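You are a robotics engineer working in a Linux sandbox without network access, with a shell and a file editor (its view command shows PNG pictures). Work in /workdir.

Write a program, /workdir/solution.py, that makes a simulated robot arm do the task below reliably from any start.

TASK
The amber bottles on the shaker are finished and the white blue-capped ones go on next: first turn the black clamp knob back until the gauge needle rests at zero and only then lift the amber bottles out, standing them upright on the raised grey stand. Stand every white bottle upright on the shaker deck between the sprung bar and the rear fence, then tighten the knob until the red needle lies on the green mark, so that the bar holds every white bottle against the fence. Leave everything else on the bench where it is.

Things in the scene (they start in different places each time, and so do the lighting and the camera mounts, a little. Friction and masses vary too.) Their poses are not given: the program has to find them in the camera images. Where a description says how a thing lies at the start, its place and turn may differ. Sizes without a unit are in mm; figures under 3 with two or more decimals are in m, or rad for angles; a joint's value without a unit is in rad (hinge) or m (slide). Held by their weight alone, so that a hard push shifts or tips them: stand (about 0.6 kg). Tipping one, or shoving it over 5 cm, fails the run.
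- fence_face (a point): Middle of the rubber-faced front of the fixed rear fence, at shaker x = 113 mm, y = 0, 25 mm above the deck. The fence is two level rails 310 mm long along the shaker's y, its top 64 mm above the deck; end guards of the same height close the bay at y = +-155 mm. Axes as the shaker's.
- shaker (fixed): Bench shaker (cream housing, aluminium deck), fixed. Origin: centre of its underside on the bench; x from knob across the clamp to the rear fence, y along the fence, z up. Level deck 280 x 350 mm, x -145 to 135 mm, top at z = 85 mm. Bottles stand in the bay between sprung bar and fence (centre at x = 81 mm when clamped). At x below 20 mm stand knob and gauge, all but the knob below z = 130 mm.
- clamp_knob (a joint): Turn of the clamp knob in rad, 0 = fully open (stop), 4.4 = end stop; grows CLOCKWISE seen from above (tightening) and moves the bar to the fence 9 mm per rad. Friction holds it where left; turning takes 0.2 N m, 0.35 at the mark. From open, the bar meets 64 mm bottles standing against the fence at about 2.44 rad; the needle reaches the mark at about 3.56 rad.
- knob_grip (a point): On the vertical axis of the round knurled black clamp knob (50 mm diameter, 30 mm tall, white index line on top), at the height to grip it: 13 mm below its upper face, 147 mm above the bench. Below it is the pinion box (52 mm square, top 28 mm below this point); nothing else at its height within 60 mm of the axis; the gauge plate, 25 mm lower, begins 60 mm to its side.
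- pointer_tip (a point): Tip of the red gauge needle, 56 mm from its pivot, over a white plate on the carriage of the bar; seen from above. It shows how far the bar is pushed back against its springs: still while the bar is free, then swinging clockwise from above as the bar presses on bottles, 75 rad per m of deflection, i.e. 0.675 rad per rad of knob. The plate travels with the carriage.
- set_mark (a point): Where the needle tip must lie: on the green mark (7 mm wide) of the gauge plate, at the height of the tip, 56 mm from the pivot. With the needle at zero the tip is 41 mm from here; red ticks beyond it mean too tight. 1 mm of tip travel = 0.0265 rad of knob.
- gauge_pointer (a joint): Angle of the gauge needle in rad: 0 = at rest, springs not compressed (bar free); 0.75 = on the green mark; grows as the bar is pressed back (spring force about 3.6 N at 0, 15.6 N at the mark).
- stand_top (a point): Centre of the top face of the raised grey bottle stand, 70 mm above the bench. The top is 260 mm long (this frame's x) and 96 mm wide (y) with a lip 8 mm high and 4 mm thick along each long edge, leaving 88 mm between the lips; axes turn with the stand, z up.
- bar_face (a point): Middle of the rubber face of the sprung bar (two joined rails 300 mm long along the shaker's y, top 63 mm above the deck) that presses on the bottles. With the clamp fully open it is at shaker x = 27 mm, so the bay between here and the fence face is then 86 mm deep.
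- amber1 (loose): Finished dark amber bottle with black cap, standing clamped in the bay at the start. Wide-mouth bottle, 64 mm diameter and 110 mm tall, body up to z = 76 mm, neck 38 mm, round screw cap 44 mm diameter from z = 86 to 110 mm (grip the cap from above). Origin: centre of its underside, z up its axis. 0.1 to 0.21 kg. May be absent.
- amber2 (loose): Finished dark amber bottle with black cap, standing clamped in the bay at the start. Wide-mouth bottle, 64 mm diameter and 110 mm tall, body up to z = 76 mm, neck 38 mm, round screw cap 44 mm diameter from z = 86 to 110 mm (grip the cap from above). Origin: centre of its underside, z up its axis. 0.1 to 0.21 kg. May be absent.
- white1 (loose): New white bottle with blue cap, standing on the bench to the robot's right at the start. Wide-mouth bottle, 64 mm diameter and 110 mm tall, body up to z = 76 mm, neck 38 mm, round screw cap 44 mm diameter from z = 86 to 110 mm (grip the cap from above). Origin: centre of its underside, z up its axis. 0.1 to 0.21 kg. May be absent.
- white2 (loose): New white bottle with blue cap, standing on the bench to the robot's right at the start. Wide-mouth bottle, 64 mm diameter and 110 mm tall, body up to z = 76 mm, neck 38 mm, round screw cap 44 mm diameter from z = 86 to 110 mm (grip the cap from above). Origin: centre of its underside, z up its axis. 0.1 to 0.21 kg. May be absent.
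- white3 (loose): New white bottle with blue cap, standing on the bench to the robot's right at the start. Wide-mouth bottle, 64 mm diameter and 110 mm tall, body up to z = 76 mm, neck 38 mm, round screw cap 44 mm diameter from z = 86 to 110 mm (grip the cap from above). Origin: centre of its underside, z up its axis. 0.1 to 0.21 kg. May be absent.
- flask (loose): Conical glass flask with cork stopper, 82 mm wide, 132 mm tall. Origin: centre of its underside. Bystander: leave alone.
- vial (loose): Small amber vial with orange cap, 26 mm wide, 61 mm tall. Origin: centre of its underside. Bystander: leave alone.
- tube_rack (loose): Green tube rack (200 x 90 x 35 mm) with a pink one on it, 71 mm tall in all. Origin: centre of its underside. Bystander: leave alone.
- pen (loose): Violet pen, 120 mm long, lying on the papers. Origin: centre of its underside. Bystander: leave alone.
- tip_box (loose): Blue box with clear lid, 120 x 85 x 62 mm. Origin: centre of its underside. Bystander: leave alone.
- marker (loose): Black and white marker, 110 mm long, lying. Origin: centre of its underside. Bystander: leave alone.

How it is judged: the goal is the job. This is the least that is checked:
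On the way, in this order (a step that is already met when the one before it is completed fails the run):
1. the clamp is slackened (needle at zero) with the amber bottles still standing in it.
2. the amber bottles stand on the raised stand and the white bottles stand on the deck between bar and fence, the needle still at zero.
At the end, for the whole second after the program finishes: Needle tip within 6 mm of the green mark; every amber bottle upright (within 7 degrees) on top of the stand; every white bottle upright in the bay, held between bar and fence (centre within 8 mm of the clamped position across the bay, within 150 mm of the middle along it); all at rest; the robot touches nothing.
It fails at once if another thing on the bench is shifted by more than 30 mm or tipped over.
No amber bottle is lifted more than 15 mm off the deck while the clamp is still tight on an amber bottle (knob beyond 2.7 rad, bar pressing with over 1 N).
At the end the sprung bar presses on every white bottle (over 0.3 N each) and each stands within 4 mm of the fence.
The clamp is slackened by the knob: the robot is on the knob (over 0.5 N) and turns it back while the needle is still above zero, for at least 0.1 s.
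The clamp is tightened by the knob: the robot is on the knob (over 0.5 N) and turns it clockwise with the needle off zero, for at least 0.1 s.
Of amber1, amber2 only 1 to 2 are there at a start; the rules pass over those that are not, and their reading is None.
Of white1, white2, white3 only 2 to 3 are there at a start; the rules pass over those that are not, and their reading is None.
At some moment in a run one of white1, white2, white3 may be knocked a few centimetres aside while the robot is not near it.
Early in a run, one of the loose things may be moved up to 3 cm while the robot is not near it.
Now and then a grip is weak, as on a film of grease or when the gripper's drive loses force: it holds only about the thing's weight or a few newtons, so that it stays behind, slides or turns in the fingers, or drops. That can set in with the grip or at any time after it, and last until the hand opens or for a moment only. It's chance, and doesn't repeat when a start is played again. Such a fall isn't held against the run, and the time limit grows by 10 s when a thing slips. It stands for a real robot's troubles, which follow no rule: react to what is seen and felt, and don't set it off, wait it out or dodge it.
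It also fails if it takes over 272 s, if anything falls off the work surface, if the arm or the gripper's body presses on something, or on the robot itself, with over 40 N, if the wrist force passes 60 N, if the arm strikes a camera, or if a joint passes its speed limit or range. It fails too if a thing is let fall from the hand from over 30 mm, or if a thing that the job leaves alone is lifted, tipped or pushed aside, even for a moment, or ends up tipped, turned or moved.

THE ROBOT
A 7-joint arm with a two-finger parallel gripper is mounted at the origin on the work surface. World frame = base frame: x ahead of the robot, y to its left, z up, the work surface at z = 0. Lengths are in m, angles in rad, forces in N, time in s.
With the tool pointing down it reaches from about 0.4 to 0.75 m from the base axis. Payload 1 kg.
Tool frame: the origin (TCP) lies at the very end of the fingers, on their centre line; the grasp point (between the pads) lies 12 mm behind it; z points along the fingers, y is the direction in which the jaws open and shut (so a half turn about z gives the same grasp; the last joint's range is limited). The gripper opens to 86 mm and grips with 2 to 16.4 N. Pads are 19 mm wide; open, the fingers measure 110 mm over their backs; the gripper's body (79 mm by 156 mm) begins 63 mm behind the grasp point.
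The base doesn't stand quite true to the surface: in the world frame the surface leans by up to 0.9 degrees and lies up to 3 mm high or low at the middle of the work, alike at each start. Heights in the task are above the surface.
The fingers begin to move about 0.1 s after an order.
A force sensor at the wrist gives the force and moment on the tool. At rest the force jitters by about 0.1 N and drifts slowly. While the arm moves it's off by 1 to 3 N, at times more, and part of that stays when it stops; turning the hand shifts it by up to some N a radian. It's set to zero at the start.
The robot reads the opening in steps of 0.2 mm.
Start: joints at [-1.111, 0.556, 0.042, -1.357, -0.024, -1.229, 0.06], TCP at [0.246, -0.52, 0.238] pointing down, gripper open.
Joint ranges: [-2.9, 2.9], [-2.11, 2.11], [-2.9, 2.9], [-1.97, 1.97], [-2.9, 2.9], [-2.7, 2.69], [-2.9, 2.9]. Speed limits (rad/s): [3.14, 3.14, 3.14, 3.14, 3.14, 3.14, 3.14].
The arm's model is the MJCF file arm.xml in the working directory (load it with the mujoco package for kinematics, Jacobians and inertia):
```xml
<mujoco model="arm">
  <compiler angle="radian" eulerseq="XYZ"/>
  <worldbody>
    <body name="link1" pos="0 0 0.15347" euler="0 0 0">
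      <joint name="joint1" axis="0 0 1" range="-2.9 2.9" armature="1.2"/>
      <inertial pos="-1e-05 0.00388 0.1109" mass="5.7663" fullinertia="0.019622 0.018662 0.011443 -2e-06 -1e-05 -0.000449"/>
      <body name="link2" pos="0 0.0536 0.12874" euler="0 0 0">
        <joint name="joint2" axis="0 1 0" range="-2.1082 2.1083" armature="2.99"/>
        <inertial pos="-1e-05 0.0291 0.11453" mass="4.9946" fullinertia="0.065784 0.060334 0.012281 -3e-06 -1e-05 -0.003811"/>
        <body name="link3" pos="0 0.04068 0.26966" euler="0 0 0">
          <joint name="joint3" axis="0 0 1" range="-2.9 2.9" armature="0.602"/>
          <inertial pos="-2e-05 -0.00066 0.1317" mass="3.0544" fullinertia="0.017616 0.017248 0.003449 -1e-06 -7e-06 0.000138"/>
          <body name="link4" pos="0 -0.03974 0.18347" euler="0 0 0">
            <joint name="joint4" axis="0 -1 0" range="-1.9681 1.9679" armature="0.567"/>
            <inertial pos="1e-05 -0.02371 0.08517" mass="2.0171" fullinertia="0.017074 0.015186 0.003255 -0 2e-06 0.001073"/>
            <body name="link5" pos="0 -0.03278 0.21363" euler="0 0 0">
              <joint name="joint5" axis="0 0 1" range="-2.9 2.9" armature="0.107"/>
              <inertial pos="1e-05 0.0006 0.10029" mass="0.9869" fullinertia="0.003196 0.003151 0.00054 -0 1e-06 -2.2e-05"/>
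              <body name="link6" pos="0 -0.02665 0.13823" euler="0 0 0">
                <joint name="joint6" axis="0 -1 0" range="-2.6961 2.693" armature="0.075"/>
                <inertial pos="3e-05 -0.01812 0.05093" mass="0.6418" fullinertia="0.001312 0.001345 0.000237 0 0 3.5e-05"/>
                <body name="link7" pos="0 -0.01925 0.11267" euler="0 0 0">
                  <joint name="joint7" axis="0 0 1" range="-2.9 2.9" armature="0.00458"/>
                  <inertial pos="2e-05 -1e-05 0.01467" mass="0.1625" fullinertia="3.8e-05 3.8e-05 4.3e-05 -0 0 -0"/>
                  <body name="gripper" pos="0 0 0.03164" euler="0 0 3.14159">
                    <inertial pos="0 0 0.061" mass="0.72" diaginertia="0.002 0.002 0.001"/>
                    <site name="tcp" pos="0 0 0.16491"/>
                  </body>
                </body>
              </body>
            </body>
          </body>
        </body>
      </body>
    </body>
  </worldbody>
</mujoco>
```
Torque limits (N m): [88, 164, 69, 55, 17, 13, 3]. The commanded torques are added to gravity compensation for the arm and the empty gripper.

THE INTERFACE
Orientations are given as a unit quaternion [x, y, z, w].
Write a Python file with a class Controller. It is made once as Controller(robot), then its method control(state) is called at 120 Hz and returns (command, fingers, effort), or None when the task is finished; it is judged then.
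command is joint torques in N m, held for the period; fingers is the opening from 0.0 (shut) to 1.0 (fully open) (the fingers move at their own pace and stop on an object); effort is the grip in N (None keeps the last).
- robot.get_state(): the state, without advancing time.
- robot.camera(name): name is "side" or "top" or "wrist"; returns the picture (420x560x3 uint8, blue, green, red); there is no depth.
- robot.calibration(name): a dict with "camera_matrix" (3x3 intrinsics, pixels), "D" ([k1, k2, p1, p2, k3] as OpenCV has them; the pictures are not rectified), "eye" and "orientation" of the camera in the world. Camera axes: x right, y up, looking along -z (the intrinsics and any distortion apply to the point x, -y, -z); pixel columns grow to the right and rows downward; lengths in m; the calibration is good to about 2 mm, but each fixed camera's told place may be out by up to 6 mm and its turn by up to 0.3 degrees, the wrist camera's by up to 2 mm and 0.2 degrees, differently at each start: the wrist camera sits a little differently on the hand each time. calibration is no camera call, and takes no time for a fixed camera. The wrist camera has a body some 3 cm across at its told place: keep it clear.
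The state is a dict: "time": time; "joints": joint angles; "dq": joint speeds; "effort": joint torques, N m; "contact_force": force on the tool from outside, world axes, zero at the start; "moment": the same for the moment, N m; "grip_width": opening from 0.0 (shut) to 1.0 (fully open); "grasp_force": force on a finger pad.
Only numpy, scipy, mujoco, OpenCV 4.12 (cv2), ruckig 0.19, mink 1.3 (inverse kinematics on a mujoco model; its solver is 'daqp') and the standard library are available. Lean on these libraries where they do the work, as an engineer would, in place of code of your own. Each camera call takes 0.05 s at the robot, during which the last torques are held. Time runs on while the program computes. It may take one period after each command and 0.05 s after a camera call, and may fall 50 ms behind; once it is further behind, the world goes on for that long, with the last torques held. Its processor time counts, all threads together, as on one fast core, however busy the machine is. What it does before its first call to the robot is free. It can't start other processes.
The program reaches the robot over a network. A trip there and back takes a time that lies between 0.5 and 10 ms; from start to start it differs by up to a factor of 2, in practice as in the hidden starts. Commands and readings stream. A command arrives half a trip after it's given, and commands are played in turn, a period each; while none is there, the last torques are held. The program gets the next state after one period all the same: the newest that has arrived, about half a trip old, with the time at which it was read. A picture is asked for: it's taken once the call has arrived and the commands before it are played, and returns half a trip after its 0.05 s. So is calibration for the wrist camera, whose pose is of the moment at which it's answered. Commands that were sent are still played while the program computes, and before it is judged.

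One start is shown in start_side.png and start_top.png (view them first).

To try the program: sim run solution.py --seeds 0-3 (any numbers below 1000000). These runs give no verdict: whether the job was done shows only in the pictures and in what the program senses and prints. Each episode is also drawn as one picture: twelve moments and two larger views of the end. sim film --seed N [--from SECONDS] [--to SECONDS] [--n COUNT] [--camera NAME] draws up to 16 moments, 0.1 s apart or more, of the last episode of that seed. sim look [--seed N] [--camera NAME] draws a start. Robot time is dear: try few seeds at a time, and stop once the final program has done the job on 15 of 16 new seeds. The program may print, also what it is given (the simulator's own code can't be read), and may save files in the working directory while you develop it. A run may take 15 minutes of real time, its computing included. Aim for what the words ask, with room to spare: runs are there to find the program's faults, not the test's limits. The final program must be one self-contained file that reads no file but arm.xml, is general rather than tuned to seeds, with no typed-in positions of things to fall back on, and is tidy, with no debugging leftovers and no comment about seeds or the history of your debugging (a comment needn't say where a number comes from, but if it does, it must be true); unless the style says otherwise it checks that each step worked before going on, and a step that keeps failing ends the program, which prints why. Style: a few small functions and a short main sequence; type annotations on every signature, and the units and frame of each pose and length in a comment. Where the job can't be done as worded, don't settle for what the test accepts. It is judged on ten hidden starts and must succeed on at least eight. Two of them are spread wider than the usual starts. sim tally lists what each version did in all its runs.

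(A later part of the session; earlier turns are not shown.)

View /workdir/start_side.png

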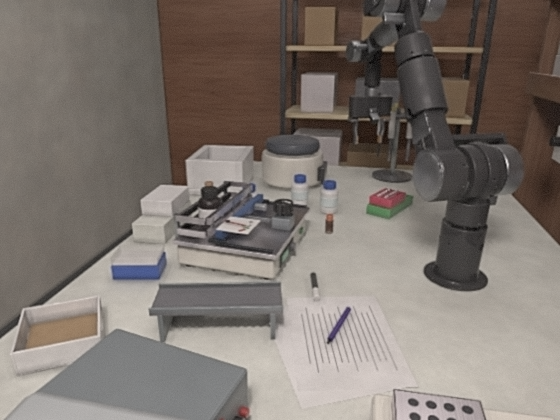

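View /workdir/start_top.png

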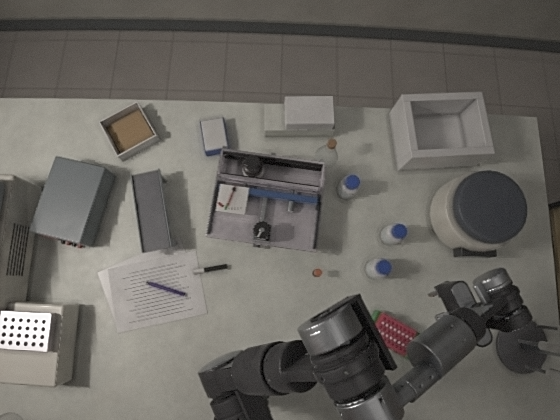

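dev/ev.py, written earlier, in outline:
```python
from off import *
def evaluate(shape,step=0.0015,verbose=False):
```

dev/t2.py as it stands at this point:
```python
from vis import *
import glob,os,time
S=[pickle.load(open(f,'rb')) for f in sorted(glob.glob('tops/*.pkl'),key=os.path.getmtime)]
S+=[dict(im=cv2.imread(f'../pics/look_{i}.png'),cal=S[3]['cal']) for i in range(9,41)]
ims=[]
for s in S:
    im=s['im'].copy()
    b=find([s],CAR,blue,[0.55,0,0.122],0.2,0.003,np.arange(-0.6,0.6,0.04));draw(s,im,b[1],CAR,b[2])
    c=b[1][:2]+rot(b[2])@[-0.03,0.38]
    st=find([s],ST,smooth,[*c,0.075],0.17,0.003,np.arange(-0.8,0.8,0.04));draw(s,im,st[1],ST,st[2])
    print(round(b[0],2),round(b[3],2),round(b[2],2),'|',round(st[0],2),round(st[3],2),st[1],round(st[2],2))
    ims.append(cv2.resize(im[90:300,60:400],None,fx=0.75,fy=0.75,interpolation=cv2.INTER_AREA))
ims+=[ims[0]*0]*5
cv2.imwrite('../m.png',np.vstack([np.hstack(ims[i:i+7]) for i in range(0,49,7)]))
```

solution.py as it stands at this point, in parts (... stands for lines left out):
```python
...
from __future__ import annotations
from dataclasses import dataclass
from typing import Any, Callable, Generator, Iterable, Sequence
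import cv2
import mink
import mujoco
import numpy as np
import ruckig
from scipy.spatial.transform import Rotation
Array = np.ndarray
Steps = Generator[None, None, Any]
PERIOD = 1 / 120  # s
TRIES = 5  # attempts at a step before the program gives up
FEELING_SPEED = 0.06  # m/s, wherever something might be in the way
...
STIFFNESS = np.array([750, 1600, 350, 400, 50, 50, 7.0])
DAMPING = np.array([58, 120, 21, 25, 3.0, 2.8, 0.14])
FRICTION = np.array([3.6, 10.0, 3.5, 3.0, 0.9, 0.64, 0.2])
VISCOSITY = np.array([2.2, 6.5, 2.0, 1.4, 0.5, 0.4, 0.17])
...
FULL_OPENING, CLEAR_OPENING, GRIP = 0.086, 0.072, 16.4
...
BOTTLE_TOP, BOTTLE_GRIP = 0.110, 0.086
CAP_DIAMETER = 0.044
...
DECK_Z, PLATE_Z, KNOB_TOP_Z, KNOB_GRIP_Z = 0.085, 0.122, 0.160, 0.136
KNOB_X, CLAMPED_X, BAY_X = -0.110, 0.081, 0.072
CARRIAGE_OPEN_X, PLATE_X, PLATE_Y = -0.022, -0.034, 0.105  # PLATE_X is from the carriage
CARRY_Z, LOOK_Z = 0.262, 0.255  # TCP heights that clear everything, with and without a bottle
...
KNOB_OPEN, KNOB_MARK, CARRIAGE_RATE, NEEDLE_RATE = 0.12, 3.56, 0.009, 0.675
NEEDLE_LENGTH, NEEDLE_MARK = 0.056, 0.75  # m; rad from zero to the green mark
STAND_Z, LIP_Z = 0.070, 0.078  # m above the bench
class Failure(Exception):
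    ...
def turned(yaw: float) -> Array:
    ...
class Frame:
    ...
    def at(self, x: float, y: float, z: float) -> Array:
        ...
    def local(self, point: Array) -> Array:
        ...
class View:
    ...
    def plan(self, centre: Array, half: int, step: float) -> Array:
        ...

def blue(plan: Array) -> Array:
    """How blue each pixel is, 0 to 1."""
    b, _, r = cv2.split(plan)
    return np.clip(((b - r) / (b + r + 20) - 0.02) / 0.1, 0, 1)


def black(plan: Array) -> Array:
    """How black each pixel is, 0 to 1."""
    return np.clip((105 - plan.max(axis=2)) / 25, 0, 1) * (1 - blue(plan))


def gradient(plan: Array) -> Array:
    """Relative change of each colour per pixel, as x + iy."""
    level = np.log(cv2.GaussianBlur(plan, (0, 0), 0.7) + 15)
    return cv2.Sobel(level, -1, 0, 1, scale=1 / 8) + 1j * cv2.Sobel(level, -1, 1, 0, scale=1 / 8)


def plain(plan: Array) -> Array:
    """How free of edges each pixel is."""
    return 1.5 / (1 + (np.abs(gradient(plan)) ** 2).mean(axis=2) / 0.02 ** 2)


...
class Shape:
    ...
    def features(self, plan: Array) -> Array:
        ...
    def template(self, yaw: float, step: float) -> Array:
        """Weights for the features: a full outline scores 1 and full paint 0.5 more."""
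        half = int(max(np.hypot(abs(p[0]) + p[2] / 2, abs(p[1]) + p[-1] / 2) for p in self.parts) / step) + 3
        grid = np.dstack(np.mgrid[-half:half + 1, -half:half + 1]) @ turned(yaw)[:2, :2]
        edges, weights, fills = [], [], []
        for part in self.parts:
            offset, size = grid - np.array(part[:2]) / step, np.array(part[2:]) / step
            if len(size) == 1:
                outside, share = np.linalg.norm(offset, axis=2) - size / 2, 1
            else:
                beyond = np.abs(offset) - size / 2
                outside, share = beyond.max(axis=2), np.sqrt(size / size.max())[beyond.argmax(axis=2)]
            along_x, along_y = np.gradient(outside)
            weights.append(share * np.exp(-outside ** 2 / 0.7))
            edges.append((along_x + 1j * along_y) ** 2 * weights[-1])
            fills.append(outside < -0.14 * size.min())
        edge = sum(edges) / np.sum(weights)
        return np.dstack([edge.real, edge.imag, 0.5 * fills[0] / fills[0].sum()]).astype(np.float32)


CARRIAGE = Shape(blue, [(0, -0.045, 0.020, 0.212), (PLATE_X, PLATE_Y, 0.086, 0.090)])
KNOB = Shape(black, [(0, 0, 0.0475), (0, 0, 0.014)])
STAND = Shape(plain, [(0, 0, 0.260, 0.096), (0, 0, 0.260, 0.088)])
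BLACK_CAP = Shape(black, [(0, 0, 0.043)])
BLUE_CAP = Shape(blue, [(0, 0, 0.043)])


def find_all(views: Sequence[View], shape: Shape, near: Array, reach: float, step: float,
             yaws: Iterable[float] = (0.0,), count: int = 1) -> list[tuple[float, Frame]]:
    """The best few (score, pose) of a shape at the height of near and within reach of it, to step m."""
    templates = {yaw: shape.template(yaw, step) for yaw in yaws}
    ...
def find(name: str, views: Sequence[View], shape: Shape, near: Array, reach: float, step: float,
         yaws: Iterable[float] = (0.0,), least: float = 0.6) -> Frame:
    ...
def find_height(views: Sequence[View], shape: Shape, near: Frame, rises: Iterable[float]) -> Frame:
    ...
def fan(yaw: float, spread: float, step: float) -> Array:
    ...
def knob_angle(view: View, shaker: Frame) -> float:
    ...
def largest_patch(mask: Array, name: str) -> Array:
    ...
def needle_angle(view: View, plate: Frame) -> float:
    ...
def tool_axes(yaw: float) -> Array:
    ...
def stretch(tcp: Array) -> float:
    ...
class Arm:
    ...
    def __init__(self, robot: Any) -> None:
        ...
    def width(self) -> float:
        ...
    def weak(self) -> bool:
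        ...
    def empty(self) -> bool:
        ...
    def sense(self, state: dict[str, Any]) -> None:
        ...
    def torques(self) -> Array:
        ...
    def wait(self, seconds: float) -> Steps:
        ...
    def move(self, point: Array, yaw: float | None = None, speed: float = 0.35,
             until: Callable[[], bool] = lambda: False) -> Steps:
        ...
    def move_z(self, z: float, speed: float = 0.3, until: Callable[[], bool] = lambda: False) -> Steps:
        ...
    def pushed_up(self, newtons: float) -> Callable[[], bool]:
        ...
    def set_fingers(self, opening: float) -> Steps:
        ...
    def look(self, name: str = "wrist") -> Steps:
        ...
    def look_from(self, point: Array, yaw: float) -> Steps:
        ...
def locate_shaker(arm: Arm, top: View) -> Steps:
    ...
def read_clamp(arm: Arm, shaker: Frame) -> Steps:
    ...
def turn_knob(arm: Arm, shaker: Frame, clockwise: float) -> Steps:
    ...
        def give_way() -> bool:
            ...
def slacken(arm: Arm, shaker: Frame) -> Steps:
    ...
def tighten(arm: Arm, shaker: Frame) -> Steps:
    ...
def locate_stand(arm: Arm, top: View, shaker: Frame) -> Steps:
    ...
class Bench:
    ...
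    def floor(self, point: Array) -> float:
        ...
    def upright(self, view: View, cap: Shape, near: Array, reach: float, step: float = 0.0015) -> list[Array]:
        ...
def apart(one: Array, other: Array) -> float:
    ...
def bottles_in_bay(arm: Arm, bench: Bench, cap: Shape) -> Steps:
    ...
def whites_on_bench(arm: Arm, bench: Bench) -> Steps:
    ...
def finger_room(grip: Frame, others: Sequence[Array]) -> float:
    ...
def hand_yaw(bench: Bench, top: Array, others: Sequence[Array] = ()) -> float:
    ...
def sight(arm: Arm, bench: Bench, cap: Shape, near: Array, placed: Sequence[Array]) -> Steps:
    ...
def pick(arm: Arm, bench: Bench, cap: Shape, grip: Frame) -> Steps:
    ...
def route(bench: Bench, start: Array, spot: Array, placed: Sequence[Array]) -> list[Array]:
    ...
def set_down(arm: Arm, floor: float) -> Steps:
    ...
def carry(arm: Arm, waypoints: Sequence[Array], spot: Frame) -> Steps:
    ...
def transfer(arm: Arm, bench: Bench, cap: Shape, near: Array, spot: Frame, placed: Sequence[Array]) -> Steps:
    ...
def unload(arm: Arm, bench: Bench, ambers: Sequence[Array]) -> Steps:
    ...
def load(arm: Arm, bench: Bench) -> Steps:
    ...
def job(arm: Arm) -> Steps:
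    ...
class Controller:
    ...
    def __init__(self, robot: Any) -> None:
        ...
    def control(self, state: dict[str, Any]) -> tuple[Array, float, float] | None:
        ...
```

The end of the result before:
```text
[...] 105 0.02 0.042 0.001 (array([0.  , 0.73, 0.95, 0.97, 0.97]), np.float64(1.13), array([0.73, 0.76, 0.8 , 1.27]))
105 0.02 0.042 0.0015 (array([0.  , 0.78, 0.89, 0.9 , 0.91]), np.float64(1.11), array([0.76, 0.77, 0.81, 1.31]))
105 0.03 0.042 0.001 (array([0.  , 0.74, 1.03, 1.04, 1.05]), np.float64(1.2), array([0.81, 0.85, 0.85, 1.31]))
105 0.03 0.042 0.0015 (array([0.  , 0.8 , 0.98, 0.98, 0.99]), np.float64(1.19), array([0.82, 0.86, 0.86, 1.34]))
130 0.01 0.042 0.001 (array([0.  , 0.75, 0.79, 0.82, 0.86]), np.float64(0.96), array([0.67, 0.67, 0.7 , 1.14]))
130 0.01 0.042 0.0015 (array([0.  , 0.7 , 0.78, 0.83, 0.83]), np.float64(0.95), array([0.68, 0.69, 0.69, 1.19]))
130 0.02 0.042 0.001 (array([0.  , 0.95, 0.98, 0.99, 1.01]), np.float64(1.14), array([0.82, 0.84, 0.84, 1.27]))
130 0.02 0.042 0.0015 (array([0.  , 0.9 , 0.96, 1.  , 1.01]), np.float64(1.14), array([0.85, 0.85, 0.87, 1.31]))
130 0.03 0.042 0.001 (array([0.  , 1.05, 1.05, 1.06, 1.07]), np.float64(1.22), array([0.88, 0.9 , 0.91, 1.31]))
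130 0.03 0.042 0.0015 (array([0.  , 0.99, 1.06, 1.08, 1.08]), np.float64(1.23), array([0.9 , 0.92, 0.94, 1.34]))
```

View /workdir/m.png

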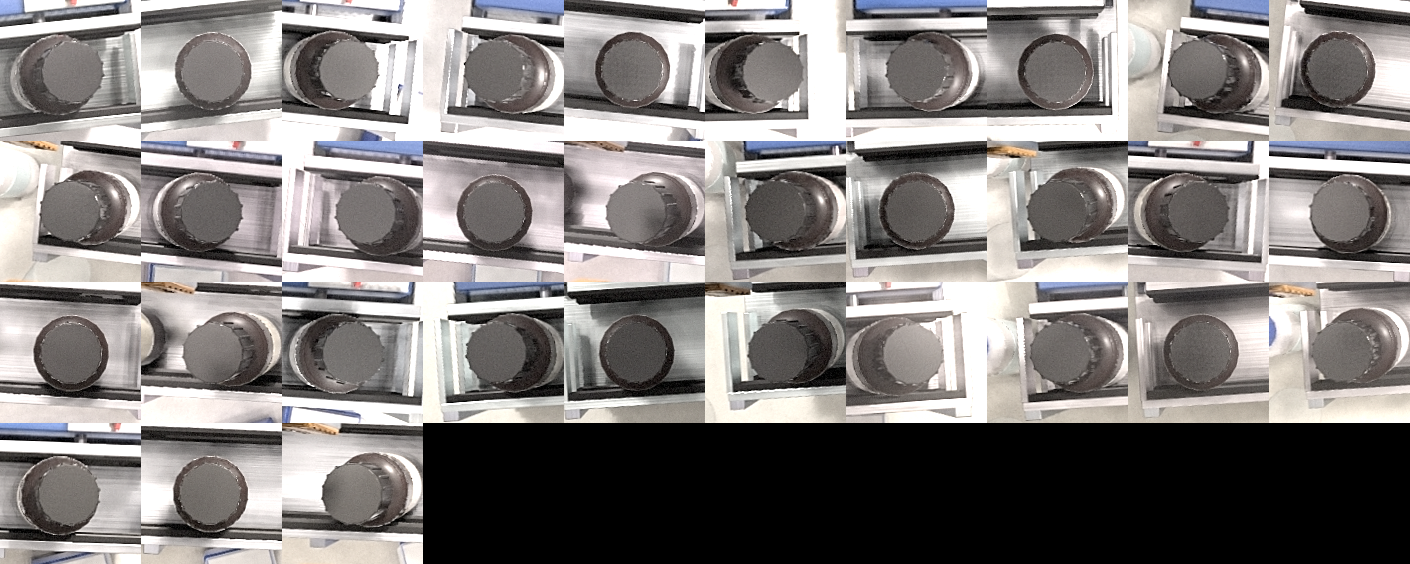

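```bash
cd /workdir/dev; sed -i 's/\[67.7,-89\]/[67.7,-96]/' ev.py; cat > ev2.py <<'E'
from ev import *
def comps(views,shape,near,reach,step,yaw=0):
    t=shape.template(yaw,step);m=round(reach/step);F=np.mean([shape.features(v.plan(near,m+len(t)//2,step)) for v in views],0)
    return cv2.matchTemplate(F[...,:2].copy(),t[...,:2].copy(),cv2.TM_CCORR),2*cv2.matchTemplate(F[...,2].copy(),t[...,2].copy(),cv2.TM_CCORR),m
for step in (0.001,0.0015):
 for e in (0.015,0.025):
  for lim in (150,999):
   for d in (0.042,0.043):
    def paint(p): return np.clip((lim-p.max(2))/30,0,1)*(1-blue(p))/(1+((abs(gradient(p))**2).mean(2)/e**2)**2)
    sh_=Shape(paint,[(0,0,d)]);R={1:([],[]),2:([],[]),3:([],[])}
    for k,i,v,sh,caps in D:
        near=sh.at(0.081,0,0.195) if i==7 else min(caps,key=lambda c:apart(c,v.eye))
        E,P,m=comps([v],sh_,near,0.14 if i<11 else 0.06,step)
        X=np.dstack(np.mgrid[-m:m+1,-m:m+1])*step+near[:2]
        dist=[np.linalg.norm(X-c[:2],axis=2) for c in caps]
        for pw in R:
            Sx=E*P**pw
            for c,dd in zip(caps,dist):
                if i==7 or c is near: R[pw][0].append(Sx[dd<0.007].max())
            R[pw][1].append(Sx[np.min(dist,0)>0.01].max())
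    print(step,e,lim,d,[(np.sort(a)[:2].round(2).tolist(),round(float(np.median(a)),2),np.sort(b)[-2:].astype(float).round(2).tolist()) for a,b in [(np.array(a,float),b) for a,b in R.values()]])
E
python ev2.py
```

```text
0.001 0.015 150 0.042 [([0.16, 0.26], 0.43, [0.25, 0.56]), ([0.12, 0.16], 0.34, [0.19, 0.52]), ([0.09, 0.09], 0.27, [0.18, 0.48])]
0.001 0.015 150 0.043 [([0.16, 0.23], 0.42, [0.26, 0.51]), ([0.11, 0.14], 0.32, [0.2, 0.48]), ([0.08, 0.08], 0.26, [0.19, 0.45])]
0.001 0.015 999 0.042 [([0.16, 0.26], 0.43, [0.46, 0.56]), ([0.12, 0.16], 0.34, [0.43, 0.52]), ([0.09, 0.09], 0.27, [0.41, 0.48])]
0.001 0.015 999 0.043 [([0.16, 0.23], 0.42, [0.49, 0.51]), ([0.12, 0.14], 0.32, [0.46, 0.48]), ([0.08, 0.09], 0.26, [0.43, 0.45])]
0.001 0.025 150 0.042 [([0.17, 0.35], 0.52, [0.3, 0.59]), ([0.14, 0.31], 0.48, [0.25, 0.58]), ([0.11, 0.27], 0.45, [0.23, 0.58])]
0.001 0.025 150 0.043 [([0.18, 0.31], 0.5, [0.29, 0.54]), ([0.13, 0.28], 0.48, [0.24, 0.54]), ([0.11, 0.24], 0.45, [0.22, 0.53])]
0.001 0.025 999 0.042 [([0.18, 0.35], 0.52, [0.49, 0.59]), ([0.14, 0.31], 0.48, [0.48, 0.58]), ([0.12, 0.27], 0.45, [0.48, 0.58])]
0.001 0.025 999 0.043 [([0.18, 0.31], 0.5, [0.51, 0.54]), ([0.14, 0.28], 0.48, [0.51, 0.54]), ([0.11, 0.24], 0.45, [0.5, 0.53])]
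0.0015 0.015 150 0.042 [([0.15, 0.23], 0.4, [0.25, 0.59]), ([0.1, 0.13], 0.32, [0.2, 0.56]), ([0.07, 0.08], 0.26, [0.18, 0.53])]
0.0015 0.015 150 0.043 [([0.14, 0.23], 0.39, [0.25, 0.54]), ([0.09, 0.13], 0.3, [0.19, 0.51]), ([0.06, 0.07], 0.25, [0.17, 0.49])]
0.0015 0.015 999 0.042 [([0.16, 0.23], 0.4, [0.42, 0.59]), ([0.1, 0.13], 0.32, [0.38, 0.56]), ([0.07, 0.08], 0.26, [0.38, 0.53])]
0.0015 0.015 999 0.043 [([0.14, 0.23], 0.39, [0.44, 0.54]), ([0.09, 0.13], 0.3, [0.4, 0.51]), ([0.06, 0.07], 0.25, [0.4, 0.49])]
0.0015 0.025 150 0.042 [([0.17, 0.32], 0.53, [0.32, 0.62]), ([0.12, 0.27], 0.48, [0.28, 0.61]), ([0.08, 0.22], 0.44, [0.24, 0.61])]
0.0015 0.025 150 0.043 [([0.16, 0.33], 0.51, [0.3, 0.57]), ([0.11, 0.26], 0.46, [0.26, 0.56]), ([0.08, 0.2], 0.42, [0.22, 0.56])]
0.0015 0.025 999 0.042 [([0.17, 0.32], 0.53, [0.46, 0.62]), ([0.12, 0.27], 0.48, [0.45, 0.61]), ([0.09, 0.22], 0.44, [0.44, 0.61])]
0.0015 0.025 999 0.043 [([0.16, 0.33], 0.51, [0.47, 0.57]), ([0.11, 0.26], 0.46, [0.47, 0.56]), ([0.08, 0.2], 0.42, [0.46, 0.56])]
```

```bash
cd /workdir/dev; cat > ev2.py <<'E'
from ev import *
k,i,v,sh,caps=[d for d in D if d[0]==281838][0]
caps[1]=[p.origin for s,p in find_all([v],BLACK_CAP,sh.at(0.081,-0.09,0.195),0.03,0.001)][0]; print(sh.local(caps[1]))
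for d in D:
    if d[0]==281838: d[4][1]=caps[1]
def maps(v,shape,near,reach,step,paint):
    t=shape.template(0,step);m=round(reach/step);h=len(t)//2;p=v.plan(near,m+h,step);F=shape.features(p)
    r=np.hypot(*np.mgrid[-h:h+1,-h:h+1])*step
    mt=lambda a,b:cv2.matchTemplate(np.ascontiguousarray(a,np.float32),np.ascontiguousarray(b,np.float32),cv2.TM_CCORR)
    P=paint(p);rim=np.exp(-((r-0.0215)/step)**2/0.7);ins=r<0.0215-2.5*step
    return mt(F[...,:2],t[...,:2]),mt(P,ins/ins.sum()),mt(P,rim/rim.sum()),m
for step in (0.001,0.0015):
 for e in (0.015,0.025,0.035):
  for lim in (150,):
    def paint(p): return np.clip((lim-p.max(2))/30,0,1)*(1-blue(p))/(1+((abs(gradient(p))**2).mean(2)/e**2)**2)
    fs={'E+I':lambda E,I,R:E+I,'E+2I':lambda E,I,R:E+2*I,'E+I-R':lambda E,I,R:E+I-R,'I-R':lambda E,I,R:I-R,'E+2I-R':lambda E,I,R:E+2*I-R,'E+3I-2R':lambda E,I,R:E+3*I-2*R};R={n:([],[]) for n in fs}
    for k,i,v,sh,caps in D:
        near=sh.at(0.081,0,0.195) if i==7 else min(caps,key=lambda c:apart(c,v.eye))
        E,I,Rm,m=maps(v,Shape(paint,[(0,0,0.042)]),near,0.14 if i<11 else 0.06,step,paint)
        X=np.dstack(np.mgrid[-m:m+1,-m:m+1])*step+near[:2]
        dist=[np.linalg.norm(X-c[:2],axis=2) for c in caps]
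        for n in R:
            Sx=fs[n](E,I,Rm)
            for c,dd in zip(caps,dist):
                if i==7 or c is near: R[n][0].append(float(Sx[dd<0.007].max()))
            R[n][1].append(float(Sx[np.min(dist,0)>0.012].max()))
    print(step,e,lim)
    for n,(a,b) in R.items(): print('   ',n,np.sort(a)[:3].round(2),np.median(a).round(2),np.sort(b)[-3:].round(2))
E
python ev2.py
```

```text
[ 0.081 -0.08   0.195]
0.001 0.015 150
    E+I [1.03 1.09 1.15] 1.3 [1.06 1.1  1.15]
    E+2I [1.62 1.74 1.76] 2.08 [1.95 1.98 2.08]
    E+I-R [0.96 1.06 1.08] 1.27 [0.7  0.71 0.77]
    I-R [0.56 0.58 0.63] 0.8 [0.43 0.48 0.51]
    E+2I-R [1.55 1.73 1.73] 2.04 [1.43 1.48 1.57]
    E+3I-2R [2.11 2.3  2.37] 2.86 [1.86 1.89 1.99]
0.001 0.025 150
    E+I [1.27 1.29 1.3 ] 1.46 [1.16 1.17 1.19]
    E+2I [2.12 2.19 2.2 ] 2.37 [2.1  2.12 2.16]
    E+I-R [1.11 1.17 1.22] 1.4 [0.75 0.76 0.83]
    I-R [0.73 0.74 0.8 ] 0.87 [0.46 0.49 0.56]
    E+2I-R [1.97 2.07 2.1 ] 2.31 [1.55 1.57 1.64]
    E+3I-2R [2.7  2.8  2.93] 3.17 [1.94 1.97 2.2 ]
0.001 0.035 150
    E+I [1.32 1.34 1.36] 1.51 [1.2  1.21 1.23]
    E+2I [2.29 2.3  2.3 ] 2.47 [2.13 2.16 2.18]
    E+I-R [1.11 1.13 1.17] 1.41 [0.73 0.75 0.81]
    I-R [0.73 0.75 0.79] 0.87 [0.51 0.52 0.54]
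    E+2I-R [2.06 2.1  2.16] 2.36 [1.59 1.61 1.7 ]
    E+3I-2R [2.78 2.89 2.9 ] 3.22 [1.99 2.01 2.24]
0.0015 0.015 150
    E+I [0.97 1.02 1.11] 1.29 [1.05 1.1  1.14]
    E+2I [1.55 1.57 1.72] 2.12 [1.94 2.05 2.05]
    E+I-R [0.93 1.   1.09] 1.27 [0.75 0.76 0.84]
    I-R [0.54 0.56 0.56] 0.76 [0.45 0.48 0.49]
    E+2I-R [1.51 1.56 1.71] 2.09 [1.47 1.53 1.56]
    E+3I-2R [2.07 2.1  2.27] 2.83 [1.9  1.98 1.98]
0.0015 0.025 150
    E+I [1.22 1.25 1.25] 1.49 [1.17 1.18 1.21]
    E+2I [2.02 2.04 2.06] 2.39 [2.13 2.14 2.18]
    E+I-R [1.12 1.15 1.2 ] 1.43 [0.82 0.83 0.99]
    I-R [0.67 0.73 0.74] 0.88 [0.49 0.55 0.64]
    E+2I-R [1.91 1.95 1.99] 2.33 [1.57 1.6  1.75]
    E+3I-2R [2.57 2.71 2.73] 3.21 [2.06 2.1  2.38]
0.0015 0.035 150
    E+I [1.32 1.33 1.36] 1.55 [1.22 1.24 1.25]
    E+2I [2.18 2.25 2.26] 2.51 [2.17 2.19 2.2 ]
    E+I-R [1.13 1.16 1.18] 1.42 [0.81 0.86 1.01]
    I-R [0.69 0.77 0.79] 0.88 [0.53 0.53 0.65]
    E+2I-R [2.   2.07 2.16] 2.39 [1.63 1.65 1.88]
    E+3I-2R [2.68 2.84 2.94] 3.24 [2.1  2.11 2.54]
```

```bash
cd /workdir; python - <<'E'
s=open('solution.py').read()
def rep(a,b):
    global s
    assert s.count(a)==1,a
    s=s.replace(a,b)
a=s.index("def black("); b=s.index("def gradient"); s=s[:a]+s[b:]
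rep('''    """How free of edges each pixel is."""
    return 1.5 / (1 + (np.abs(gradient(plan)) ** 2).mean(axis=2) / 0.02 ** 2)
''','''    """How free of edges each pixel is, 0 to 1."""
    return 1 / (1 + ((np.abs(gradient(plan)) ** 2).mean(axis=2) / 0.025 ** 2) ** 2)


def black(plan: Array) -> Array:
    """How like smooth black plastic each pixel is, 0 to 1; glare can make it a middling grey."""
    return np.clip((155 - plan.max(axis=2)) / 30, 0, 1) * (1 - blue(plan)) * plain(plan)
''')
rep('''a full outline scores 1 and full paint 0.5 more."""''','''a full outline scores 1, and paint that ends at the outline 1 more."""''')
rep('''            fills.append(outside < -0.14 * size.min())
        edge = sum(edges) / np.sum(weights)
        return np.dstack([edge.real, edge.imag, 0.5 * fills[0] / fills[0].sum()]).astype(np.float32)
''','''            fills.append(outside < -0.08 * size.min())
        edge = sum(edges) / np.sum(weights)
        paint = fills[0] / fills[0].sum() - weights[0] / weights[0].sum()
        return np.dstack([edge.real, edge.imag, paint]).astype(np.float32)
''')
rep("BLACK_CAP = Shape(black, [(0, 0, 0.043)])","BLACK_CAP = Shape(black, [(0, 0, 0.0425)])")
rep("BLUE_CAP = Shape(blue, [(0, 0, 0.043)])","BLUE_CAP = Shape(lambda plan: blue(plan) * plain(plan), [(0, 0, 0.0425)])")
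open('solution.py','w').write(s)
E
cd dev; sed -i 's/\[67.7,-96\]/[67.7,-80]/' ev.py; cat > ev3.py <<'E'
from ev import *
import glob,os
for st in (0.001,0.0012,0.0015): print(evaluate(BLACK_CAP,st))
r2=lambda fits:[round(s,2) for s,p in fits]
for k in T:
    vs,V,F,L=getlog(k);out=[]
    for f in F:
        if f['shape']=='KNOB' or (f['shape']=='STAND' and len(f['views'])==1):
            fit=find_all([vs[i] for i in f['views']],getattr(S,f['shape']),f['near'],f['reach'],f['step'],[f['r'][0][2]])[0];out.append((f['shape'][0],round(fit[0],2),round(apart(fit[1].origin,f['r'][0][1])*1000,1)))
    print(k,out)
    out=[]
    for f in F:
        if f['shape']=='BLUE_CAP' and f['reach']>0.05 and f['r'][0][0]>1: out.append(r2(find_all([vs[f['views'][0]]],BLUE_CAP,f['near'],f['reach'],f['step'] if f['step']>0.0016 else 0.001,count=4)))
    print('  ',out)
Sx=[pickle.load(open(f,'rb')) for f in sorted(glob.glob('tops/*.pkl'),key=os.path.getmtime)]
Sx+=[dict(im=cv2.imread(f'../pics/look_{i}.png'),cal=Sx[3]['cal']) for i in range(9,41)]
for n,s in enumerate(Sx):
    v=toview(s);c=find_all([v],CARRIAGE,np.array([0.58,0,PLATE_Z]),0.22,0.004,fan(0,0.6,0.05),2)
    st=find_all([v],STAND,c[0][1].at(-0.03,0.37,LIP_Z-PLATE_Z),0.16,0.003,fan(0,0.8,0.05),3)
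    w=find_all([v],BLUE_CAP,c[0][1].at(-0.06,-0.38,0.11-PLATE_Z),0.28,0.002,count=4)
    print(n,r2(c),r2(st),st[0][1].origin[:2].round(2),st[1][1].origin[:2].round(2),r2(w))
E
python ev3.py
```

```text
(array([1.13, 1.16, 1.2 , 1.21, 1.23]), np.float64(1.41), array([0.81, 0.82, 0.83, 0.83]))
(array([1.12, 1.15, 1.21, 1.21, 1.21]), np.float64(1.4), array([0.82, 0.85, 0.85, 0.89]))
(array([1.13, 1.13, 1.16, 1.2 , 1.22]), np.float64(1.42), array([0.86, 0.87, 0.91, 0.96]))
280763 [('K', 1.09, 0.0), ('K', 1.13, 0.0), ('S', 1.2, 2.0), ('K', 1.05, 0.0), ('K', 1.03, 0.0), ('K', 1.06, 0.5), ('K', 1.07, 0.0)]
   [[1.46, 1.45, 0.53, 0.36], [1.41, 1.41, 0.53, 0.36], [1.4, 1.38, 0.52, 0.37], [1.61, 1.56, 0.26, 0.15], [1.12, 0.42, 0.38, 0.37], [1.72, 0.44, 0.34, 0.33], [1.44, 0.57, 0.39, 0.38], [1.38, 0.55, 0.35, 0.33], [1.35, 0.56, 0.36, 0.35], [1.61, 0.36, 0.32, 0.25], [1.28, 0.47, 0.45, 0.45], [1.71, 0.5, 0.48, 0.41], [1.53, 1.37, 0.52, 0.47], [1.68, 1.65, 0.54, 0.48]]
292223 [('K', 1.1, 0.0), ('K', 1.05, 0.0), ('S', 1.33, 0.0), ('K', 0.97, 0.5), ('K', 0.98, 1.1), ('K', 0.94, 0.0), ('K', 1.01, 0.0)]
   [[1.49, 1.38, 1.37, 0.53], [1.43, 1.38, 1.37, 0.47], [1.42, 1.38, 1.37, 0.48], [1.69, 1.56, 0.37, 0.36], [1.48, 0.43, 0.36, 0.35], [1.71, 0.5, 0.37, 0.35], [1.45, 1.33, 0.46, 0.41], [1.39, 1.36, 0.47, 0.36], [1.38, 1.34, 0.46, 0.4], [1.7, 1.62, 0.23, 0.17], [1.52, 0.44, 0.43, 0.34], [1.7, 0.46, 0.45, 0.39], [1.45, 0.5, 0.41, 0.39], [1.39, 0.5, 0.38, 0.34], [1.39, 0.48, 0.39, 0.36], [1.72, 0.18, 0.18, 0.17], [1.5, 0.49, 0.48, 0.35], [1.75, 0.47, 0.44, 0.39], [1.62, 1.56, 1.51, 0.43], [1.71, 1.7, 1.61, 0.46]]
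305257 [('K', 1.21, 0.0), ('K', 1.15, 0.0), ('S', 1.35, 0.0), ('K', 1.09, 0.0), ('K', 1.07, 0.0), ('K', 1.05, 0.5), ('K', 1.08, 0.0)]
   [[1.47, 1.46, 1.42, 0.51], [1.45, 1.37, 1.35, 0.49], [1.43, 1.33, 1.33, 0.48], [1.62, 0.26, 0.24, 0.24], [1.49, 0.45, 0.34, 0.34], [1.7, 0.48, 0.39, 0.36], [1.46, 1.45, 0.64, 0.37], [1.47, 1.37, 0.61, 0.33], [1.44, 1.35, 0.58, 0.33], [1.64, 0.97, 0.38, 0.33], [1.1, 1.0, 0.39, 0.37], [1.4, 0.48, 0.46, 0.45], [1.72, 0.5, 0.48, 0.48], [1.39, 0.54, 0.5, 0.41], [1.42, 0.55, 0.46, 0.36], [1.39, 0.54, 0.46, 0.36], [1.68, 0.21, 0.18, 0.15], [1.45, 0.44, 0.44, 0.38], [1.72, 0.51, 0.47, 0.44], [1.59, 1.52, 1.45, 0.4], [1.73, 1.62, 1.56, 0.4]]
298146 [('K', 1.04, 0.0), ('K', 1.0, 0.0), ('S', 1.39, 0.0), ('K', 0.9, 1.1), ('K', 0.92, 0.0), ('K', 0.9, 0.0), ('K', 0.89, 0.0)]
   [[1.52, 1.48, 1.42, 0.41], [1.43, 1.39, 1.35, 0.4], [1.4, 1.38, 1.32, 0.4], [1.68, 1.63, 0.36, 0.35], [1.22, 0.9, 0.56, 0.38], [1.59, 1.5, 0.32, 0.24], [1.55, 0.42, 0.37, 0.31], [1.68, 0.45, 0.37, 0.34], [1.48, 1.44, 0.47, 0.39], [1.41, 1.35, 0.44, 0.35], [1.4, 1.31, 0.43, 0.37], [1.69, 0.56, 0.44, 0.33], [1.15, 1.13, 0.45, 0.38], [1.62, 0.42, 0.24, 0.23], [1.44, 0.48, 0.43, 0.42], [1.73, 0.5, 0.44, 0.43], [1.44, 0.52, 0.46, 0.38], [1.42, 0.53, 0.4, 0.35], [1.41, 0.49, 0.39, 0.34], [1.71, 0.35, 0.32, 0.17], [1.67, 0.19, 0.18, 0.18], [1.46, 0.46, 0.38, 0.34], [1.73, 0.44, 0.42, 0.37], [1.6, 1.58, 1.5, 0.46], [1.73, 1.67, 1.59, 0.48]]
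281838 [('K', 1.18, 0.0), ('K', 1.13, 0.0), ('S', 0.72, 0.0), ('K', 1.09, 1.0), ('K', 1.1, 1.0)]
   []
290664 [('K', 1.05, 0.0), ('K', 1.06, 0.7), ('S', 1.31, 4.1), ('K', 0.99, 0.0), ('K', 0.96, 1.6), ('K', 0.96, 1.1), ('K', 0.94, 0.5)]
   [[1.46, 1.38, 1.37, 0.45], [1.37, 1.36, 1.36, 0.47], [1.37, 1.34, 1.33, 0.47], [1.67, 0.52, 0.4, 0.27], [1.23, 1.21, 0.46, 0.32], [1.66, 0.37, 0.27, 0.27], [1.36, 0.46, 0.38, 0.36], [1.72, 0.48, 0.37, 0.34], [1.43, 1.38, 0.5, 0.35], [1.36, 1.33, 0.45, 0.36], [1.36, 1.31, 0.45, 0.37], [1.63, 0.57, 0.31, 0.24], [1.16, 1.01, 0.37, 0.25], [1.51, 0.38, 0.25, 0.18], [1.47, 0.51, 0.43, 0.41], [1.69, 0.46, 0.46, 0.44], [1.3, 0.58, 0.53, 0.39], [1.27, 0.52, 0.51, 0.39], [1.28, 0.51, 0.5, 0.4], [1.68, 0.2, 0.19, 0.19], [1.62, 0.26, 0.23, 0.13], [1.4, 0.48, 0.42, 0.36], [1.71, 0.49, 0.45, 0.43], [1.59, 1.52, 1.42, 0.48], [1.69, 1.64, 1.63, 0.42]]
317844 [('K', 1.17, 0.0), ('K', 0.98, 0.0), ('S', 1.39, 0.0), ('K', 1.05, 0.0), ('K', 1.07, 1.0), ('K', 1.08, 1.1), ('K', 1.06, 1.6), ('K', 1.04, 0.7)]
   [[1.56, 1.5, 0.46, 0.3], [1.52, 1.49, 0.44, 0.34], [1.5, 1.45, 0.42, 0.33], [1.63, 0.35, 0.34, 0.26], [1.11, 1.0, 0.35, 0.26], [1.32, 0.36, 0.25, 0.22], [1.49, 0.34, 0.34, 0.33], [1.67, 0.37, 0.36, 0.36], [1.54, 0.45, 0.3, 0.3], [1.54, 0.43, 0.34, 0.33], [1.53, 0.42, 0.33, 0.33], [1.69, 0.21, 0.14, 0.13], [1.55, 0.24, 0.15, 0.14], [1.47, 0.44, 0.43, 0.38], [1.7, 0.47, 0.42, 0.37], [1.6, 1.48, 0.54, 0.46], [1.76, 1.55, 0.54, 0.44]]
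277466 [('K', 1.13, 0.0), ('K', 1.14, 0.0), ('S', 1.35, 0.0), ('K', 0.88, 0.0), ('K', 0.86, 0.5)]
   [[1.46, 1.36, 0.48, 0.37], [1.38, 1.32, 0.46, 0.36], [1.36, 1.3, 0.47, 0.35], [1.64, 0.39, 0.28, 0.22], [1.16, 0.99, 0.26, 0.23], [1.56, 0.21, 0.21, 0.18]]
312691 [('K', 1.08, 0.0), ('K', 1.02, 0.0), ('S', 1.37, 0.0), ('K', 1.07, 0.5), ('K', 1.07, 0.7), ('K', 1.05, 0.0), ('K', 1.07, 0.5), ('K', 1.05, 0.0)]
   [[1.39, 1.36, 1.36, 0.44], [1.39, 1.35, 1.35, 0.46], [1.36, 1.34, 1.33, 0.47], [1.66, 1.21, 0.34, 0.33], [1.06, 0.92, 0.36, 0.31], [1.63, 0.37, 0.27, 0.23], [1.64, 1.5, 0.34, 0.33], [1.06, 0.93, 0.37, 0.3], [1.63, 0.4, 0.28, 0.22], [1.46, 0.45, 0.35, 0.32], [1.68, 0.45, 0.36, 0.33], [1.38, 1.34, 0.48, 0.42], [1.36, 1.32, 0.41, 0.39], [1.35, 1.31, 0.39, 0.39], [1.64, 1.44, 0.28, 0.26], [1.57, 0.3, 0.25, 0.2], [1.53, 0.47, 0.4, 0.38], [1.71, 0.5, 0.45, 0.41], [1.38, 0.48, 0.47, 0.42], [1.36, 0.47, 0.45, 0.42], [1.34, 0.45, 0.43, 0.42], [1.68, 0.23, 0.2, 0.19], [1.66, 0.29, 0.24, 0.23], [1.68, 0.24, 0.24, 0.19], [1.64, 0.27, 0.24, 0.22], [1.47, 0.44, 0.37, 0.35], [1.73, 0.51, 0.43, 0.38], [1.58, 1.54, 1.43, 0.56], [1.68, 1.6, 1.55, 0.55]]
291156 [('K', 1.06, 0.5), ('K', 0.98, 0.0), ('S', 1.4, 0.0), ('K', 0.96, 0.5), ('K', 0.94, 0.5)]
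   [[1.44, 1.36, 0.51, 0.4], [1.41, 1.3, 0.46, 0.38], [1.4, 1.28, 0.45, 0.39], [1.73, 1.55, 0.54, 0.31], [1.18, 1.04, 0.42, 0.33], [1.61, 0.35, 0.3, 0.18]]
317628 [('K', 1.22, 0.0), ('K', 1.19, 0.0), ('S', 1.38, 0.0), ('K', 1.04, 0.0), ('K', 1.04, 2.2), ('K', 1.06, 0.0), ('K', 1.07, 0.0), ('K', 1.06, 0.5)]
   [[1.52, 1.49, 1.44, 0.51], [1.45, 1.44, 1.43, 0.49], [1.44, 1.44, 1.42, 0.5], [1.67, 0.35, 0.34, 0.31], [1.56, 0.3, 0.28, 0.25], [1.52, 0.44, 0.36, 0.29], [1.71, 0.44, 0.36, 0.34], [1.48, 1.46, 0.54, 0.35], [1.45, 1.43, 0.52, 0.35], [1.44, 1.42, 0.51, 0.34], [1.72, 0.26, 0.21, 0.21], [1.06, 1.04, 0.3, 0.23], [1.66, 0.23, 0.21, 0.18], [1.44, 0.45, 0.43, 0.34], [1.75, 0.44, 0.44, 0.42], [1.47, 0.57, 0.55, 0.35], [1.45, 0.53, 0.51, 0.36], [1.45, 0.53, 0.48, 0.34], [1.63, 0.36, 0.35, 0.29], [1.59, 0.38, 0.2, 0.15], [1.51, 0.46, 0.45, 0.35], [1.69, 0.52, 0.43, 0.32], [1.59, 1.54, 1.53, 0.47], [1.74, 1.61, 1.61, 0.46]]
0 [0.96, 0.55] [1.22, 0.94, 0.72] [0.47 0.41] [0.54 0.57] [1.54, 1.52, 0.53, 0.47]
1 [0.95, 0.46] [1.54, 1.01, 0.97] [0.54 0.37] [0.59 0.37] [1.45, 1.44, 1.44, 0.57]
2 [0.93, 0.54] [1.46, 0.89, 0.8] [0.54 0.25] [0.52 0.18] [1.42, 1.41, 1.36, 0.53]
3 [0.9, 0.48] [1.5, 1.21, 0.87] [0.51 0.39] [0.55 0.57] [1.45, 1.45, 1.39, 0.51]
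4 [0.93, 0.47] [1.4, 0.74, 0.72] [0.52 0.35] [0.55 0.21] [1.44, 1.43, 1.41, 0.62]
5 [1.17, 0.49] [1.24, 1.07, 0.88] [0.5  0.39] [0.57 0.28] [1.6, 1.52, 0.48, 0.46]
6 [1.04, 0.49] [1.37, 1.16, 0.99] [0.52 0.37] [0.55 0.28] [1.41, 1.34, 1.33, 0.46]
7 [0.95, 0.56] [1.41, 1.0, 0.97] [0.47 0.34] [0.41 0.32] [1.37, 1.33, 0.49, 0.42]
8 [1.0, 0.57] [1.5, 0.8, 0.74] [0.5  0.34] [0.53 0.2 ] [1.48, 1.47, 0.56, 0.42]
9 [0.98, 0.45] [1.58, 0.88, 0.87] [0.55 0.37] [0.53 0.52] [1.44, 1.41, 0.56, 0.51]
10 [0.93, 0.57] [1.29, 1.06, 0.79] [0.56 0.24] [0.59 0.15] [1.43, 1.43, 1.41, 0.5]
11 [0.95, 0.48] [1.25, 1.03, 0.77] [0.49 0.38] [0.55 0.57] [1.55, 1.4, 1.35, 0.61]
12 [0.9, 0.52] [1.45, 0.85, 0.84] [0.48 0.35] [0.49 0.44] [1.54, 1.52, 1.47, 0.57]
13 [0.96, 0.46] [1.42, 0.85, 0.67] [0.51 0.36] [0.59 0.37] [1.44, 1.42, 1.38, 0.7]
14 [0.97, 0.48] [1.27, 1.02, 0.88] [0.5  0.37] [0.54 0.57] [1.45, 1.44, 0.51, 0.39]
15 [0.95, 0.48] [1.39, 0.92, 0.8] [0.54 0.35] [0.56 0.26] [1.37, 1.34, 0.56, 0.56]
16 [0.93, 0.46] [1.52, 0.96, 0.8] [0.48 0.38] [0.49 0.33] [1.54, 1.54, 1.43, 0.57]
17 [0.97, 0.47] [1.16, 0.96, 0.83] [0.54 0.35] [0.58 0.24] [1.44, 1.42, 1.4, 0.61]
18 [1.0, 0.48] [1.58, 0.88, 0.78] [0.51 0.34] [0.56 0.36] [1.39, 1.38, 1.34, 0.52]
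19 [1.02, 0.46] [1.38, 0.83, 0.78] [0.5  0.35] [0.45 0.33] [1.39, 1.37, 0.58, 0.42]
20 [0.97, 0.56] [1.34, 0.97, 0.85] [0.45 0.42] [0.39 0.39] [1.41, 1.39, 1.36, 0.52]
21 [0.9, 0.46] [1.35, 0.93, 0.86] [0.52 0.37] [0.46 0.34] [1.35, 1.34, 0.59, 0.55]
22 [0.96, 0.55] [1.28, 0.83, 0.75] [0.51 0.38] [0.54 0.54] [1.39, 1.33, 0.56, 0.52]
23 [0.9, 0.51] [1.28, 1.2, 0.74] [0.54 0.41] [0.53 0.57] [1.53, 1.41, 0.71, 0.47]
24 [1.05, 0.51] [1.11, 0.81, 0.63] [0.52 0.36] [0.51 0.54] [1.5, 1.41, 1.4, 0.44]
25 [1.05, 0.41] [1.46, 0.78, 0.73] [0.56 0.26] [0.61 0.26] [1.55, 1.49, 1.48, 0.54]
26 [1.0, 0.46] [1.44, 0.89, 0.68] [0.54 0.26] [0.47 0.26] [1.42, 1.27, 0.5, 0.41]
27 [0.95, 0.5] [1.04, 1.04, 0.8] [0.5  0.56] [0.54 0.37] [1.46, 1.38, 0.59, 0.53]
28 [0.9, 0.5] [1.46, 0.79, 0.77] [0.48 0.34] [0.53 0.35] [1.45, 1.41, 1.35, 0.57]
29 [0.95, 0.45] [1.2, 1.06, 0.73] [0.5  0.43] [0.48 0.6 ] [1.41, 1.41, 0.6, 0.47]
30 [0.99, 0.49] [1.48, 0.87, 0.74] [0.45 0.33] [0.5  0.36] [1.43, 1.42, 0.54, 0.49]
31 [0.93, 0.53] [1.53, 0.94, 0.92] [0.5  0.35] [0.46 0.44] [1.4, 1.39, 1.31, 0.58]
32 [0.93, 0.5] [1.45, 0.79, 0.78] [0.55 0.33] [0.53 0.43] [1.51, 1.35, 0.59, 0.46]
33 [0.97, 0.43] [1.2, 0.82, 0.78] [0.53 0.29] [0.66 0.35] [1.4, 1.37, 0.43, 0.39]
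34 [0.99, 0.47] [1.51, 0.76, 0.73] [0.43 0.3 ] [0.46 0.19] [1.5, 1.41, 1.39, 0.5]
35 [0.94, 0.45] [1.31, 0.92, 0.86] [0.57 0.36] [0.52 0.35] [1.43, 1.39, 1.34, 0.48]
36 [0.96, 0.53] [1.57, 0.93, 0.86] [0.45 0.3 ] [0.45 0.23] [1.45, 1.42, 0.55, 0.44]
37 [1.04, 0.55] [1.15, 1.08, 0.7] [0.54 0.39] [0.55 0.57] [1.47, 1.44, 0.45, 0.44]
38 [0.95, 0.57] [1.35, 1.07, 0.89] [0.47 0.42] [0.51 0.59] [1.37, 1.28, 0.83, 0.51]
39 [0.99, 0.55] [1.3, 0.69, 0.69] [0.53 0.32] [0.59 0.34] [1.52, 1.52, 1.45, 0.57]
40 [0.73, 0.48] [1.4, 0.99, 0.97] [0.49 0.39] [0.54 0.4 ] [1.48, 1.42, 1.41, 0.44]
41 [0.93, 0.51] [1.39, 0.79, 0.79] [0.48 0.38] [0.43 0.37] [1.43, 1.35, 1.31, 0.5]
42 [0.93, 0.49] [1.4, 1.02, 0.9] [0.54 0.35] [0.57 0.21] [1.5, 1.45, 1.42, 0.53]
43 [0.9, 0.57] [1.52, 0.96, 0.92] [0.51 0.39] [0.46 0.5 ] [1.48, 1.44, 1.4, 0.54]
```

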